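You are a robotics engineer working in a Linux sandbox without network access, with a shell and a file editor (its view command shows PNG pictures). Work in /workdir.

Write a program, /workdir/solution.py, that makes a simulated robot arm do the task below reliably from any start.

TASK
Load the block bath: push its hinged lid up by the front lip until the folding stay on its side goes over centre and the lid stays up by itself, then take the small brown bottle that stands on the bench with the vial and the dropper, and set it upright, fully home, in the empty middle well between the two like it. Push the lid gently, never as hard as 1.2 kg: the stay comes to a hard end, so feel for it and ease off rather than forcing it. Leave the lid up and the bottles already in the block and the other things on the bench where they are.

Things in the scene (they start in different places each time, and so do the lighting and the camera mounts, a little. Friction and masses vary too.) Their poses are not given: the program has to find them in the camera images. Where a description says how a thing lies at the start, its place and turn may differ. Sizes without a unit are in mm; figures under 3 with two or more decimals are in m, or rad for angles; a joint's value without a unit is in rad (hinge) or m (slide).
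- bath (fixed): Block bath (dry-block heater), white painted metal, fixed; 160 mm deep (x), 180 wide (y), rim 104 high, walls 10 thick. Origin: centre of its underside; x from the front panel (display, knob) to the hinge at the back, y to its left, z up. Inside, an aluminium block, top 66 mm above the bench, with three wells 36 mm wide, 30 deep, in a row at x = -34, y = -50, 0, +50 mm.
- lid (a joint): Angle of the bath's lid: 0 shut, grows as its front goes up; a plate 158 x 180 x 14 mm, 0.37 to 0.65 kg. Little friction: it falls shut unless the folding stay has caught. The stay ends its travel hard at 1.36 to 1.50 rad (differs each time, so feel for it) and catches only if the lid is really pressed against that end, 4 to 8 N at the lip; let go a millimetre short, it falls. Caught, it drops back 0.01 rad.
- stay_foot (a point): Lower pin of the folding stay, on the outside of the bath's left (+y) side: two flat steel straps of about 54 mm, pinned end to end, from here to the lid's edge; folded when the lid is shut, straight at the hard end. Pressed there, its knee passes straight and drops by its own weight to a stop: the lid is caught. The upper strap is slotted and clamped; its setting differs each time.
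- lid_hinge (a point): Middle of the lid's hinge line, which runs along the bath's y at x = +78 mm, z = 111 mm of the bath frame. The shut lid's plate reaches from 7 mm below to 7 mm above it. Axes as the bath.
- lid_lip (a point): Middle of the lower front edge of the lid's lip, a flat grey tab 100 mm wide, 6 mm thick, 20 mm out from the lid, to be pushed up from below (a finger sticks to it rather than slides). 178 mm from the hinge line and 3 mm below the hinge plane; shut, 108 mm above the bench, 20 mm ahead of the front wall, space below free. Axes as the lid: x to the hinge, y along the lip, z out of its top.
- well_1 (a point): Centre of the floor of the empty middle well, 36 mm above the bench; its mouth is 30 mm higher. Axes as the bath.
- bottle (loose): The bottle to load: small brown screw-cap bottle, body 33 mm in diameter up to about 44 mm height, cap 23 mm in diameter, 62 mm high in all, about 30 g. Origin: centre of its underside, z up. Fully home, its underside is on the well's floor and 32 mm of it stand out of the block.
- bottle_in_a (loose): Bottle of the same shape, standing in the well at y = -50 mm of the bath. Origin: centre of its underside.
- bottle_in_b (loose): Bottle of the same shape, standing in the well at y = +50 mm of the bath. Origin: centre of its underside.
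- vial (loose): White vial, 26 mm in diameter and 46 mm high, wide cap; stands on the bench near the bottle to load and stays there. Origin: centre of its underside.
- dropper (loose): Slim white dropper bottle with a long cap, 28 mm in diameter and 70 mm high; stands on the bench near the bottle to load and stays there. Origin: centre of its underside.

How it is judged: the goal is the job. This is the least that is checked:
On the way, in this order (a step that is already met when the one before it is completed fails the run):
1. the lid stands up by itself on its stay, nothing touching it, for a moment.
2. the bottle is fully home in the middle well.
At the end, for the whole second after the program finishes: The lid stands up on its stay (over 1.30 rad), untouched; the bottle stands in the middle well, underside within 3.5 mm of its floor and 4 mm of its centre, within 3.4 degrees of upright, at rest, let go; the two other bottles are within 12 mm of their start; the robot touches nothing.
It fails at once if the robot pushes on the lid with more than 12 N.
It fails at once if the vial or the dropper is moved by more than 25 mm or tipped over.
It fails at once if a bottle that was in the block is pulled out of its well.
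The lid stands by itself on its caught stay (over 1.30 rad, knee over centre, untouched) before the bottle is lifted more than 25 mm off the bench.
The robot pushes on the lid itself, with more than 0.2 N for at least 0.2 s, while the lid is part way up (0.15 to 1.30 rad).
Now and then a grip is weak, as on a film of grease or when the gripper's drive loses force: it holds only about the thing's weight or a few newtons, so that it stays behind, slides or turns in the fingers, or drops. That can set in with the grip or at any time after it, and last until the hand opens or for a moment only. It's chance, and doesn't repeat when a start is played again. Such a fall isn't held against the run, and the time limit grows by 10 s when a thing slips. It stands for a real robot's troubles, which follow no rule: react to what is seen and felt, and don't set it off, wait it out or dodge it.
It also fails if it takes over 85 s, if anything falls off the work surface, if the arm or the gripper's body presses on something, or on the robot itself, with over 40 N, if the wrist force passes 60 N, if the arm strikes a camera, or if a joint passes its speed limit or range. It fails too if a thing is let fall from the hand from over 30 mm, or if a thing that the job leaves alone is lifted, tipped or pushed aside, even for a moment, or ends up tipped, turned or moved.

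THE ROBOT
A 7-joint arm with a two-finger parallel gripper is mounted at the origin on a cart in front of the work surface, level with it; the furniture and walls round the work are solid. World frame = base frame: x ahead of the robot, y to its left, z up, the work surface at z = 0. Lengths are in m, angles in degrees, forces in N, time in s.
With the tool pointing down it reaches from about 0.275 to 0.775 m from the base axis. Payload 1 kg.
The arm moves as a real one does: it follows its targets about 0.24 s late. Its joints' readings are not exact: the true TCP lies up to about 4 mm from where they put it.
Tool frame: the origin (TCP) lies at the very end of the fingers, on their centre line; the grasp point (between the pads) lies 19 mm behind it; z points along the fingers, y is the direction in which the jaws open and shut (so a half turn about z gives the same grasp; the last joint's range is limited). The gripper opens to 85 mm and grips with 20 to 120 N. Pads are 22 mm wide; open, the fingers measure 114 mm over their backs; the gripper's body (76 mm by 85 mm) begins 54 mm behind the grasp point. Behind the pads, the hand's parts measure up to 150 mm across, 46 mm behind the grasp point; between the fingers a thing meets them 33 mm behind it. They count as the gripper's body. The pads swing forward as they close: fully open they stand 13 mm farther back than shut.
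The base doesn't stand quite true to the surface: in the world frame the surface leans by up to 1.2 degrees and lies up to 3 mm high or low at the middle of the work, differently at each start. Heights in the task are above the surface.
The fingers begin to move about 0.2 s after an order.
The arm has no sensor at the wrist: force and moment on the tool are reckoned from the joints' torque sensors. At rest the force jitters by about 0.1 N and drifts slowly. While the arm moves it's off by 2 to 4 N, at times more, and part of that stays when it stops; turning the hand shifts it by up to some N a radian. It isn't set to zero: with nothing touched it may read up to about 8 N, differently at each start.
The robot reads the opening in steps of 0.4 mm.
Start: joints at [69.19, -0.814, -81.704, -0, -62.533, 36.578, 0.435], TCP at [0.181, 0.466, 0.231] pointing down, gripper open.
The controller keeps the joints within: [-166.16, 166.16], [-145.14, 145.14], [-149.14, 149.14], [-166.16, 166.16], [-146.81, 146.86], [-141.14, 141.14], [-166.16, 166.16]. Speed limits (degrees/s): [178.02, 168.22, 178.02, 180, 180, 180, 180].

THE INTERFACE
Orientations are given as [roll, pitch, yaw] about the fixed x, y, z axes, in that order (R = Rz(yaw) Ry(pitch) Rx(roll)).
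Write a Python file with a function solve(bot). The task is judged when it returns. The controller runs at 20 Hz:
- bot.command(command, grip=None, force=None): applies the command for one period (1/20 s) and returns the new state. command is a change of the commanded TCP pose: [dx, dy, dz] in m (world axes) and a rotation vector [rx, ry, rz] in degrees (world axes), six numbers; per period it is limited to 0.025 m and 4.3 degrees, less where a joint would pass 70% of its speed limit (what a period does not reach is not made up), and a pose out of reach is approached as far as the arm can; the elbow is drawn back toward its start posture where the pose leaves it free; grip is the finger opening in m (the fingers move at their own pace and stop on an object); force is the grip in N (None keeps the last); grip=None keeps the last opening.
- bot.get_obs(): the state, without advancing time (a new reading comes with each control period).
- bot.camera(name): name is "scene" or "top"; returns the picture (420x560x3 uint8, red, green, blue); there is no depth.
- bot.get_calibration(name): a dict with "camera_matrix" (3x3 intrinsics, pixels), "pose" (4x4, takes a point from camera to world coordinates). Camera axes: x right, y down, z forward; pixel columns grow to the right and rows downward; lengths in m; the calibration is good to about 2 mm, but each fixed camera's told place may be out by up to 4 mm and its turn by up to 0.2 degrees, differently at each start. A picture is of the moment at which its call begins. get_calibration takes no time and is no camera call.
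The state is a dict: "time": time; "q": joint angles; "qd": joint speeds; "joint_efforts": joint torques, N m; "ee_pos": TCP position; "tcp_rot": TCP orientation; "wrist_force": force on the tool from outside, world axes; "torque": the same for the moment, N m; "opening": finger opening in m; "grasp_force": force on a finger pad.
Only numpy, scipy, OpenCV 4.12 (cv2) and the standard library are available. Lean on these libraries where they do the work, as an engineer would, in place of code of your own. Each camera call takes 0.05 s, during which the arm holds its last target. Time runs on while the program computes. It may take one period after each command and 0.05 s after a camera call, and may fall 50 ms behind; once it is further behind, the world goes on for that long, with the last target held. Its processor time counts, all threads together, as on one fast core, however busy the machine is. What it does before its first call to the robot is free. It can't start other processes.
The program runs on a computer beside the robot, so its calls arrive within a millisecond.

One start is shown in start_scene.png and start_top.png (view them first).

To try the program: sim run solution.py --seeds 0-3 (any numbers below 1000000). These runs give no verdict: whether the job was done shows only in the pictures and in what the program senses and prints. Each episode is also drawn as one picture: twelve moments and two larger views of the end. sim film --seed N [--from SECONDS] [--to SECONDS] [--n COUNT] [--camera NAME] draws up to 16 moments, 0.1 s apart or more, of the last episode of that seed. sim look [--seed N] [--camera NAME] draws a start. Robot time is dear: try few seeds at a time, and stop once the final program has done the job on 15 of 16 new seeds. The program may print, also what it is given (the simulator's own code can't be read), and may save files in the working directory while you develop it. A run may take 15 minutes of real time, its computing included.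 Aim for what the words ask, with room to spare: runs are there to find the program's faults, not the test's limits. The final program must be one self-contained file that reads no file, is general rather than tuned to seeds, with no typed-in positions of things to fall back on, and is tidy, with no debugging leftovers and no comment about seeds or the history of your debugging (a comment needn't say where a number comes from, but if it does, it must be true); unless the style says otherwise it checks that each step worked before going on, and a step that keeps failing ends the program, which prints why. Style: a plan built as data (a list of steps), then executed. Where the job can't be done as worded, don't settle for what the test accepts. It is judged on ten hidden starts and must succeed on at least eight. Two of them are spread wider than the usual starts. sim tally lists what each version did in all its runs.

View /workdir/start_scene.png

View /workdir/start_top.png

```bash
cd /workdir; ls -la; sim --help; sim run --help; sim look --help; sim film --help; nproc; python3 -V
```

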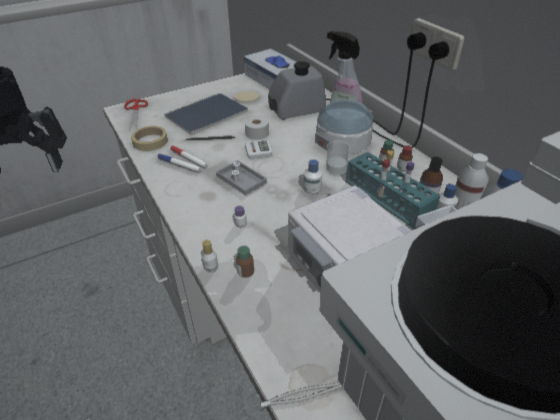

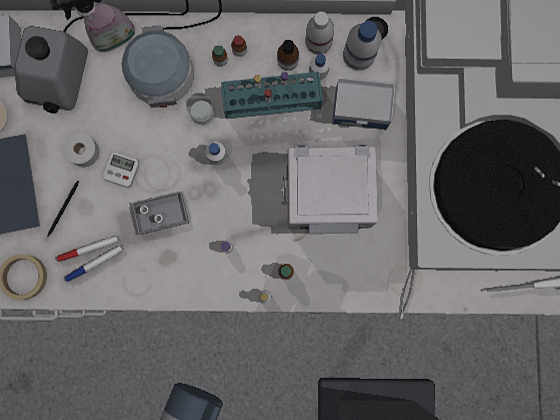

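```text
total 700
drwxr-xr-x  3 agent agent   4096 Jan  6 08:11 .
drwxr-xr-x 23 root  root    4096 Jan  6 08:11 ..
drwxr-xr-x  2 agent agent   4096 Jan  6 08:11 pics
-rw-r--r--  1 agent agent 342696 Jan  1  1970 start_scene.png
-rw-r--r--  1 agent agent 357405 Jan  1  1970 start_top.png
usage: sim [-h] {run,look,film,tally} ...

positional arguments:
  {run,look,film,tally}

options:
  -h, --help            show this help message and exit
usage: sim run [-h] [--seeds SEEDS] [--film] program

positional arguments:
  program

options:
  -h, --help     show this help message and exit
  --seeds SEEDS
  --film
usage: sim look [-h] [--seed SEED] [--camera CAMERA]

options:
  -h, --help       show this help message and exit
  --seed SEED
  --camera CAMERA
usage: sim film [-h] [--seed SEED] [--from START] [--to STOP] [--n N]
                [--camera CAMERA]

options:
  -h, --help       show this help message and exit
  --seed SEED
  --from START
  --to STOP
  --n N
  --camera CAMERA
4
Python 3.13.15
```

```bash
cd /workdir; mkdir -p d; cat > grab.py <<'E'
import numpy as np, cv2, pickle, os, time
def solve(bot):
    o=bot.get_obs()
    d={'obs':o}
    for n in('scene','top'):
        d[n]=[bot.camera(n) for _ in range(4)]; d[n+'_cal']=bot.get_calibration(n)
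    k=len([f for f in os.listdir('d') if f.startswith('s') and f.endswith('.pkl')])
    pickle.dump(d,open(f'd/s{k}.pkl','wb'))
    if k<2: print(o,d['scene_cal'],d['top_cal'])
E
time sim run grab.py --seeds 0-11; ls d pics; sim tally
```

```text
seed 0: ran (1.7 s)
  peaks (forces smoothed over 0.04 s; joint_speed as a share of its limit): {'wrist_N': 0.06, 'joint_speed': 0.0}
  printed:
    {'time': 0.0, 'q': array([ 6.91899614e+01, -7.87609358e-01, -8.17466319e+01,  3.46966703e-03,
           -6.25378349e+01,  3.65761153e+01,  4.36428204e-01]), 'qd': array([-0.12582626, -0.04666583, -0.06084619,  0.00211648,  0.04481475,
            0.21153548,  0.00229978]), 'joint_efforts': array([  0.78958772, -38.0380911 ,  37.63205231,  -0.31426603,
             0.86897359,   1.02929833,  -0.17104739]), 'ee_pos': array([0.18104258, 0.46572293, 0.23069272]), 'tcp_rot': array([-1.79997129e+02,  7.29967048e-02,  6.87540825e+01]), 'wrist_force': array([ 2.57318021,  2.70967274, -4.39606682]), 'torque': array([ 0.33097843, -0.60926213, -0.18302428]), 'grasp_force': 0.0, 'opening': 0.085442} {'camera_matrix': array([[436.38306089,   0.        , 272.56001405],
           [  0.        , 436.38306089, 207.92056167],
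           [  0.        ,   0.        ,   1.        ]]), 'pose': array([[ 0.87993041, -0.32213343,  0.34921702,  0.26696524],
           [-0.47414407, -0.5487476 ,  0.68852268, -0.26289794],
           [-0.03016417, -0.77143122, -0.63559735,  0.62444153],
           [ 0.        ,  0.        ,  0.        ,  1.        ]])} {'camera_matrix': array([[649.46786256,   0.        , 279.61237653],
           [  0.        , 649.46786256, 212.1315673 ],
           [  0.        ,   0.        ,   1.        ]]), 'pose': array([[ 0.0040818 , -0.99446496,  0.10498945,  0.44690737],
           [-0.99995023, -0.00310333,  0.0094814 ,  0.3292987 ],
           [-0.0091031 , -0.10502293, -0.99442814,  1.40155875],
           [ 0.        ,  0.        ,  0.        ,  1.        ]])}
seed 1: ran (1.7 s)
  peaks (forces smoothed over 0.04 s; joint_speed as a share of its limit): {'wrist_N': 0.05, 'joint_speed': 0.0}
  printed:
    {'time': 0.0, 'q': array([ 6.91909362e+01, -7.87519162e-01, -8.17474114e+01,  2.98877042e-03,
           -6.25377533e+01,  3.65780434e+01,  4.35190582e-01]), 'qd': array([-0.10526909, -0.00376643,  0.17131807,  0.12195669,  0.03844721,
            0.06298276,  0.0787279 ]), 'joint_efforts': array([  0.37824052, -28.48641064,  38.03965546,  -1.00499765,
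             3.24503813,  -0.75873632,  -0.19225987]), 'ee_pos': array([0.18103274, 0.46571092, 0.2306853 ]), 'tcp_rot': array([-1.79997623e+02,  7.57091636e-02,  6.87562187e+01]), 'wrist_force': array([-0.21423008, -4.17743299, -1.17659901]), 'torque': array([-0.18076278,  0.05813661, -0.19874123]), 'grasp_force': 0.0, 'opening': 0.085442} {'camera_matrix': array([[436.38306089,   0.        , 272.56001405],
           [  0.        , 436.38306089, 207.92056167],
           [  0.        ,   0.        ,   1.        ]]), 'pose': array([[ 0.87695887, -0.32159541,  0.35709877,  0.29257879],
           [-0.48028942, -0.56134425,  0.67395453, -0.23741463],
           [-0.01628535, -0.76254116, -0.64673469,  0.63801927],
           [ 0.        ,  0.        ,  0.        ,  1.        ]])} {'camera_matrix': array([[649.46786256,   0.        , 279.61237653],
           [  0.        , 649.46786256, 212.1315673 ],
           [  0.        ,   0.        ,   1.        ]]), 'pose': array([[-0.01921302, -0.99775732,  0.06411861,  0.47180263],
           [-0.99978485,  0.01867148, -0.00903457,  0.33498428],
           [ 0.00781712, -0.0642784 , -0.99790139,  1.3975944 ],
           [ 0.        ,  0.        ,  0.        ,  1.        ]])}
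seed 2: ran (1.7 s)
  peaks (forces smoothed over 0.04 s; joint_speed as a share of its limit): {'wrist_N': 0.06, 'joint_speed': 0.0}
seed 3: ran (1.7 s)
  peaks (forces smoothed over 0.04 s; joint_speed as a share of its limit): {'wrist_N': 0.05, 'joint_speed': 0.0}
seed 4: ran (1.7 s)
  peaks (forces smoothed over 0.04 s; joint_speed as a share of its limit): {'wrist_N': 0.02, 'joint_speed': 0.0}
seed 5: ran (1.7 s)
  peaks (forces smoothed over 0.04 s; joint_speed as a share of its limit): {'wrist_N': 0.03, 'joint_speed': 0.0}
seed 6: ran (1.7 s)
  peaks (forces smoothed over 0.04 s; joint_speed as a share of its limit): {'wrist_N': 0.06, 'joint_speed': 0.0}
seed 7: ran (1.7 s)
  peaks (forces smoothed over 0.04 s; joint_speed as a share of its limit): {'wrist_N': 0.06, 'joint_speed': 0.0}
seed 8: ran (1.7 s)
  peaks (forces smoothed over 0.04 s; joint_speed as a share of its limit): {'wrist_N': 0.02, 'joint_speed': 0.0}
seed 9: ran (1.7 s)
  peaks (forces smoothed over 0.04 s; joint_speed as a share of its limit): {'wrist_N': 0.02, 'joint_speed': 0.0}
seed 10: ran (1.7 s)
  peaks (forces smoothed over 0.04 s; joint_speed as a share of its limit): {'wrist_N': 0.02, 'joint_speed': 0.0}
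seed 11: ran (1.7 s)
  peaks (forces smoothed over 0.04 s; joint_speed as a share of its limit): {'wrist_N': 0.02, 'joint_speed': 0.0}
12 run
d:
s0.pkl
s1.pkl
s10.pkl
s11.pkl
s2.pkl
s3.pkl
s4.pkl
s5.pkl
s6.pkl
s7.pkl
s8.pkl
s9.pkl

pics:
version 1, grab.py: 12 runs, on seeds 0-11; peak wrist force 0 N, highest fall 0 mm, largest shift of a thing to be left alone 0 mm
The program as it stands hasn't run.

real	0m30.744s
user	0m0.031s
sys	0m0.005s
```

```bash
cd /workdir; cat > mont.py <<'E'
import pickle,cv2,numpy as np
D=[pickle.load(open(f'd/s{k}.pkl','rb')) for k in range(12)]
for n in('scene','top'):
    im=[np.mean(d[n],0).astype(np.uint8)[...,::-1] for d in D]
    cv2.imwrite(f'm_{n}.png',np.vstack([np.hstack(im[i:i+3]) for i in range(0,12,3)]))
for d in D: print(d['scene_cal']['pose'][:3,3],d['top_cal']['pose'][:3,3],np.std(np.array(d['top'],float),0).mean())
E
python3 mont.py
```

View /workdir/m_scene.png

View /workdir/m_top.png

```text
[ 0.29257879 -0.23741463  0.63801927] [0.47180263 0.33498428 1.3975944 ] 1.1813022026787432
[ 0.26696524 -0.26289794  0.62444153] [0.44690737 0.3292987  1.40155875] 1.167183889276691
[ 0.25899454 -0.25026222  0.63103451] [0.42057438 0.31818645 1.41261417] 1.1833610023367407
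[ 0.26049278 -0.26661536  0.62888221] [0.42818648 0.30715585 1.42122617] 1.19347146723768
[ 0.27292482 -0.24025399  0.61986618] [0.42477409 0.3080555  1.42180568] 1.2223937409928711
[ 0.28606504 -0.23286126  0.66102868] [0.46684277 0.33687416 1.39762523] 1.2014257794811491
[ 0.29337336 -0.23200658  0.65836094] [0.4532137  0.30832085 1.42643221] 1.19904859958066
[ 0.24753013 -0.26098346  0.61530256] [0.43744704 0.32082614 1.39228937] 1.257286140140588
[ 0.26215529 -0.24134     0.62915827] [0.45611238 0.31914077 1.429059  ] 1.127567365855231
[ 0.25526408 -0.23656247  0.65261366] [0.43299326 0.34225684 1.41337373] 1.1961754582033828
[ 0.27302061 -0.22029998  0.63699649] [0.43966221 0.33672992 1.41986784] 1.1871466478448223
[ 0.2493761  -0.22845042  0.64906715] [0.41542749 0.34018351 1.38898291] 1.1936530875625888
```

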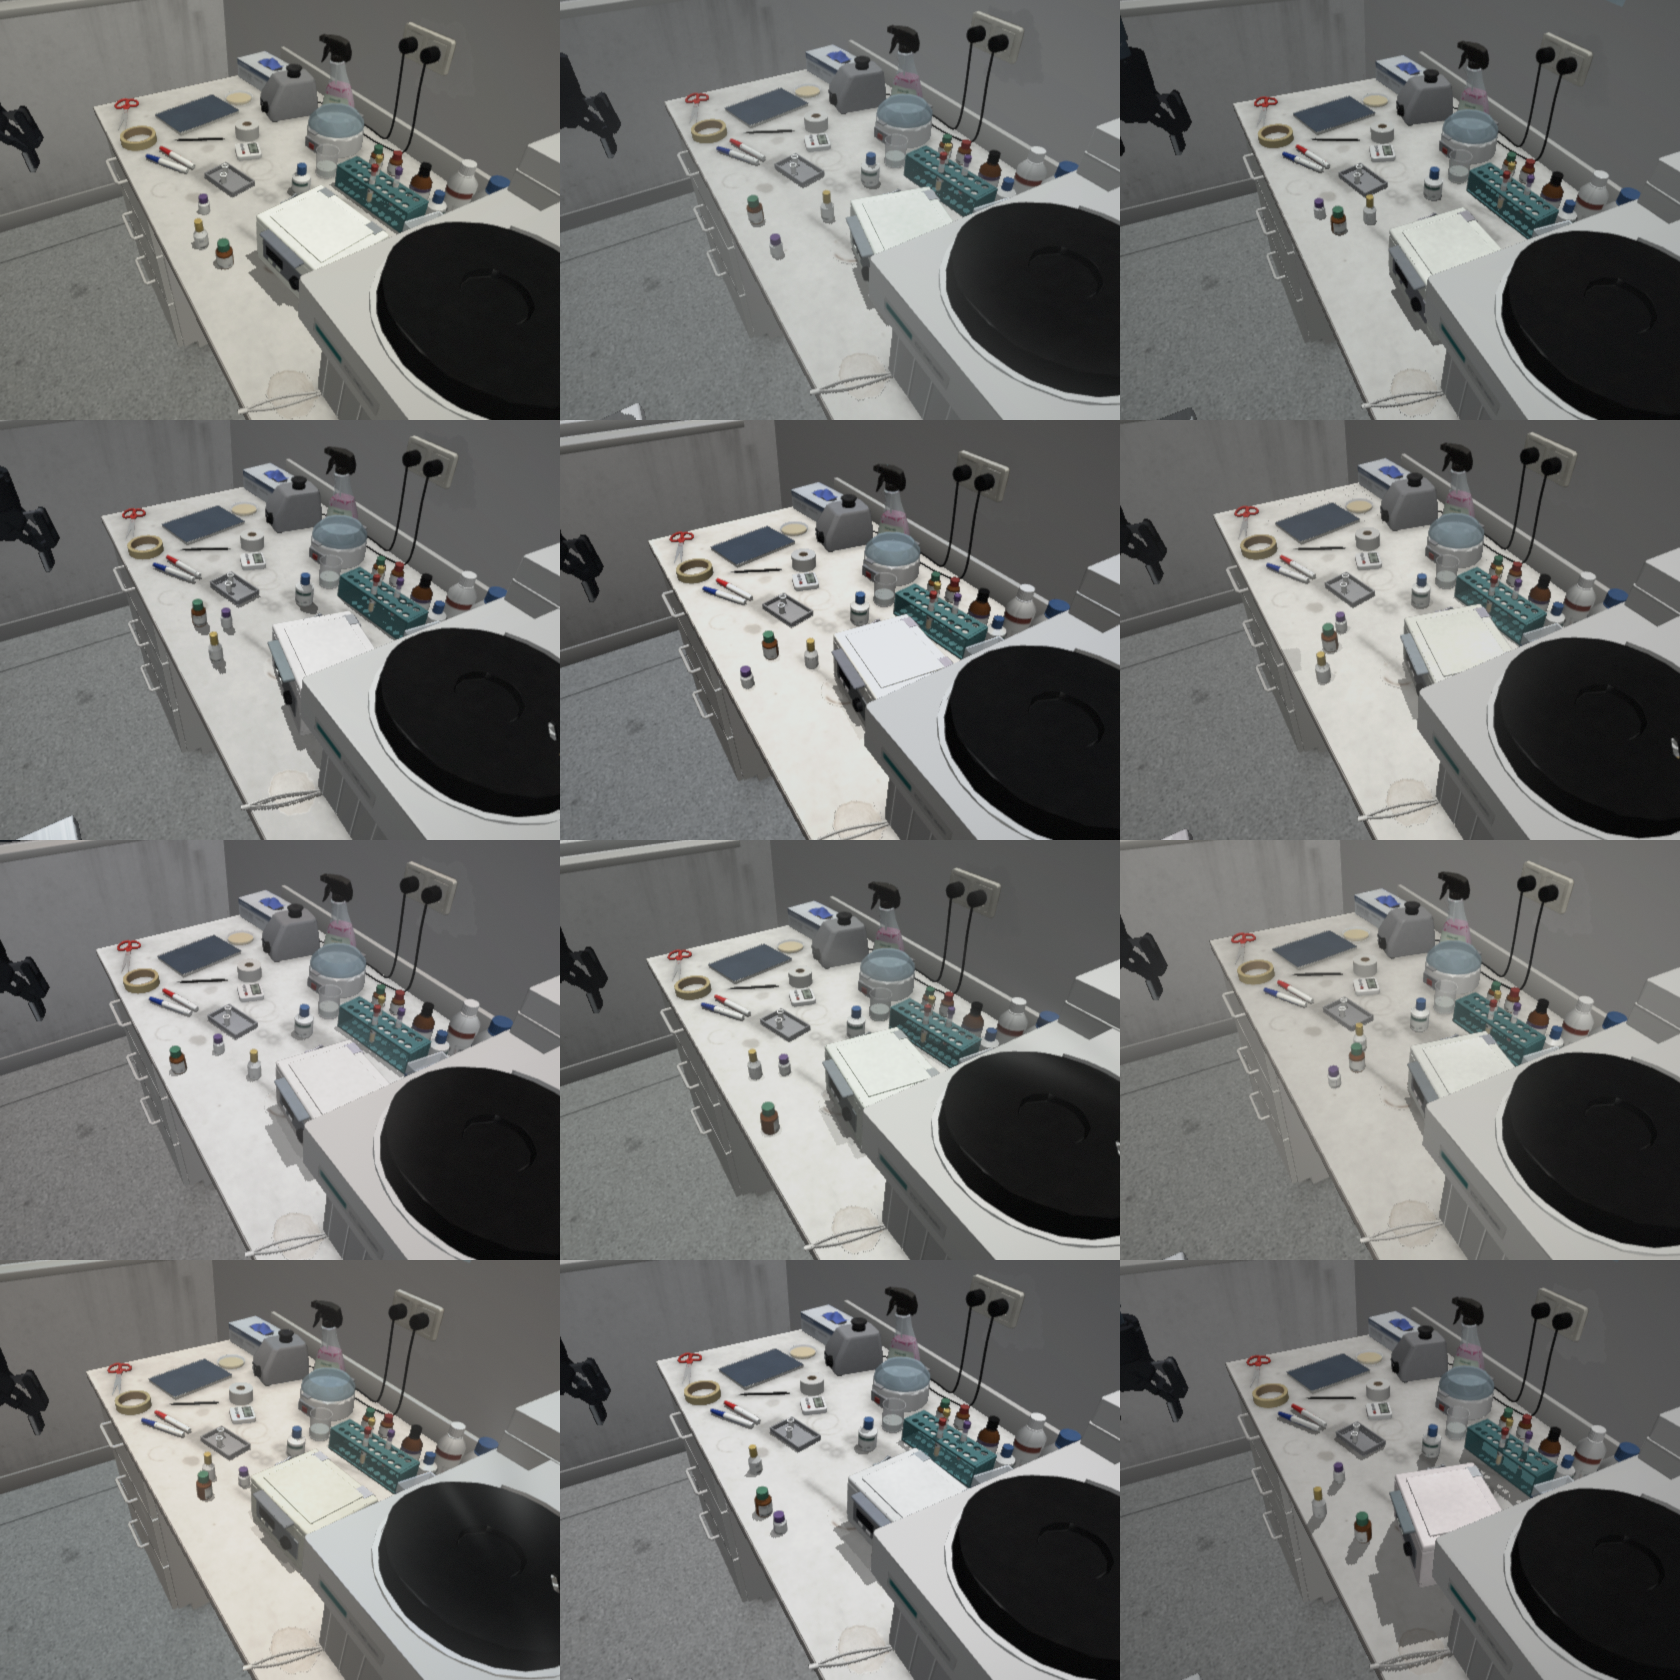

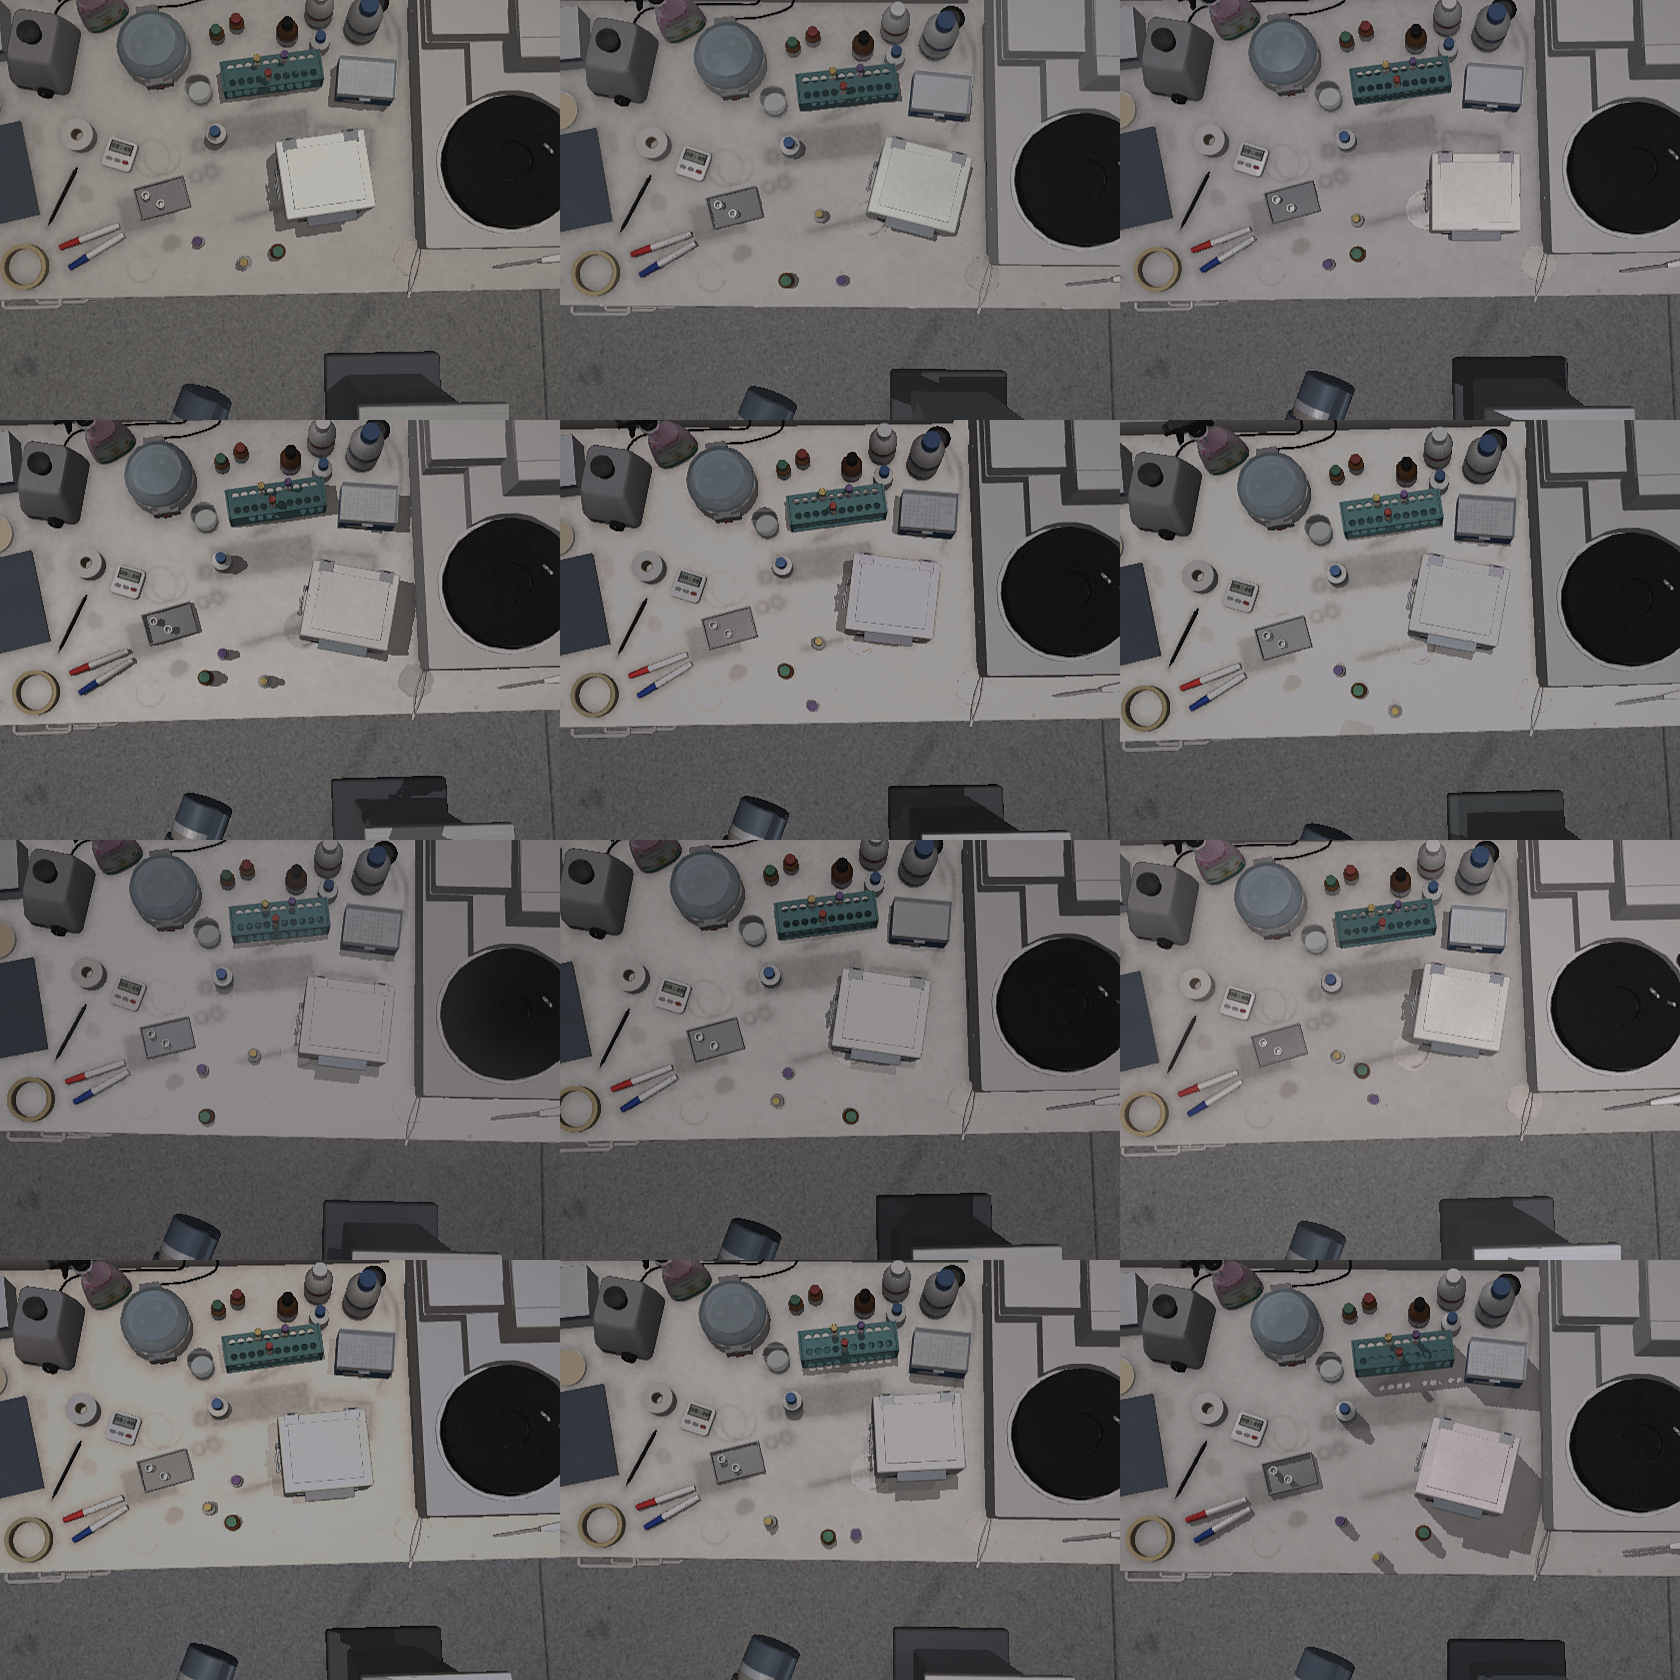

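```bash
cd /workdir; cat > rect.py <<'E'
import pickle,cv2,numpy as np
def load(k): return pickle.load(open(f'd/s{k}.pkl','rb'))
def proj(cal,P):
    T=np.linalg.inv(cal['pose']);c=P@T[:3,:3].T+T[:3,3];u=c@cal['camera_matrix'].T;return u[...,:2]/u[...,2:]
def rect(im,cal,z,x0,x1,y0,y1,r):
    X,Y=np.meshgrid(np.arange(x1,x0,-r),np.arange(y1,y0,-r),indexing='ij')
    u=proj(cal,np.stack([X,Y,X*0+z],-1)).astype(np.float32)
    return cv2.remap(im,u[...,0],u[...,1],cv2.INTER_CUBIC)
if __name__=='__main__':
  rows=[]
  for k in (0,6,11):
    d=load(k)
    rows.append(np.hstack([rect(np.mean(d[n],0).astype(np.uint8)[...,::-1].copy(),d[n+'_cal'],.118,.40,.80,.05,.50,.0006) for n in('top','scene')]))
  cv2.imwrite('r.png',np.clip(np.vstack(rows)*1.15,0,255).astype(np.uint8))
E
python3 rect.py; sim look --seed 0
```

View /workdir/r.png

```text
picture: /workdir/pics/look_1.png
```

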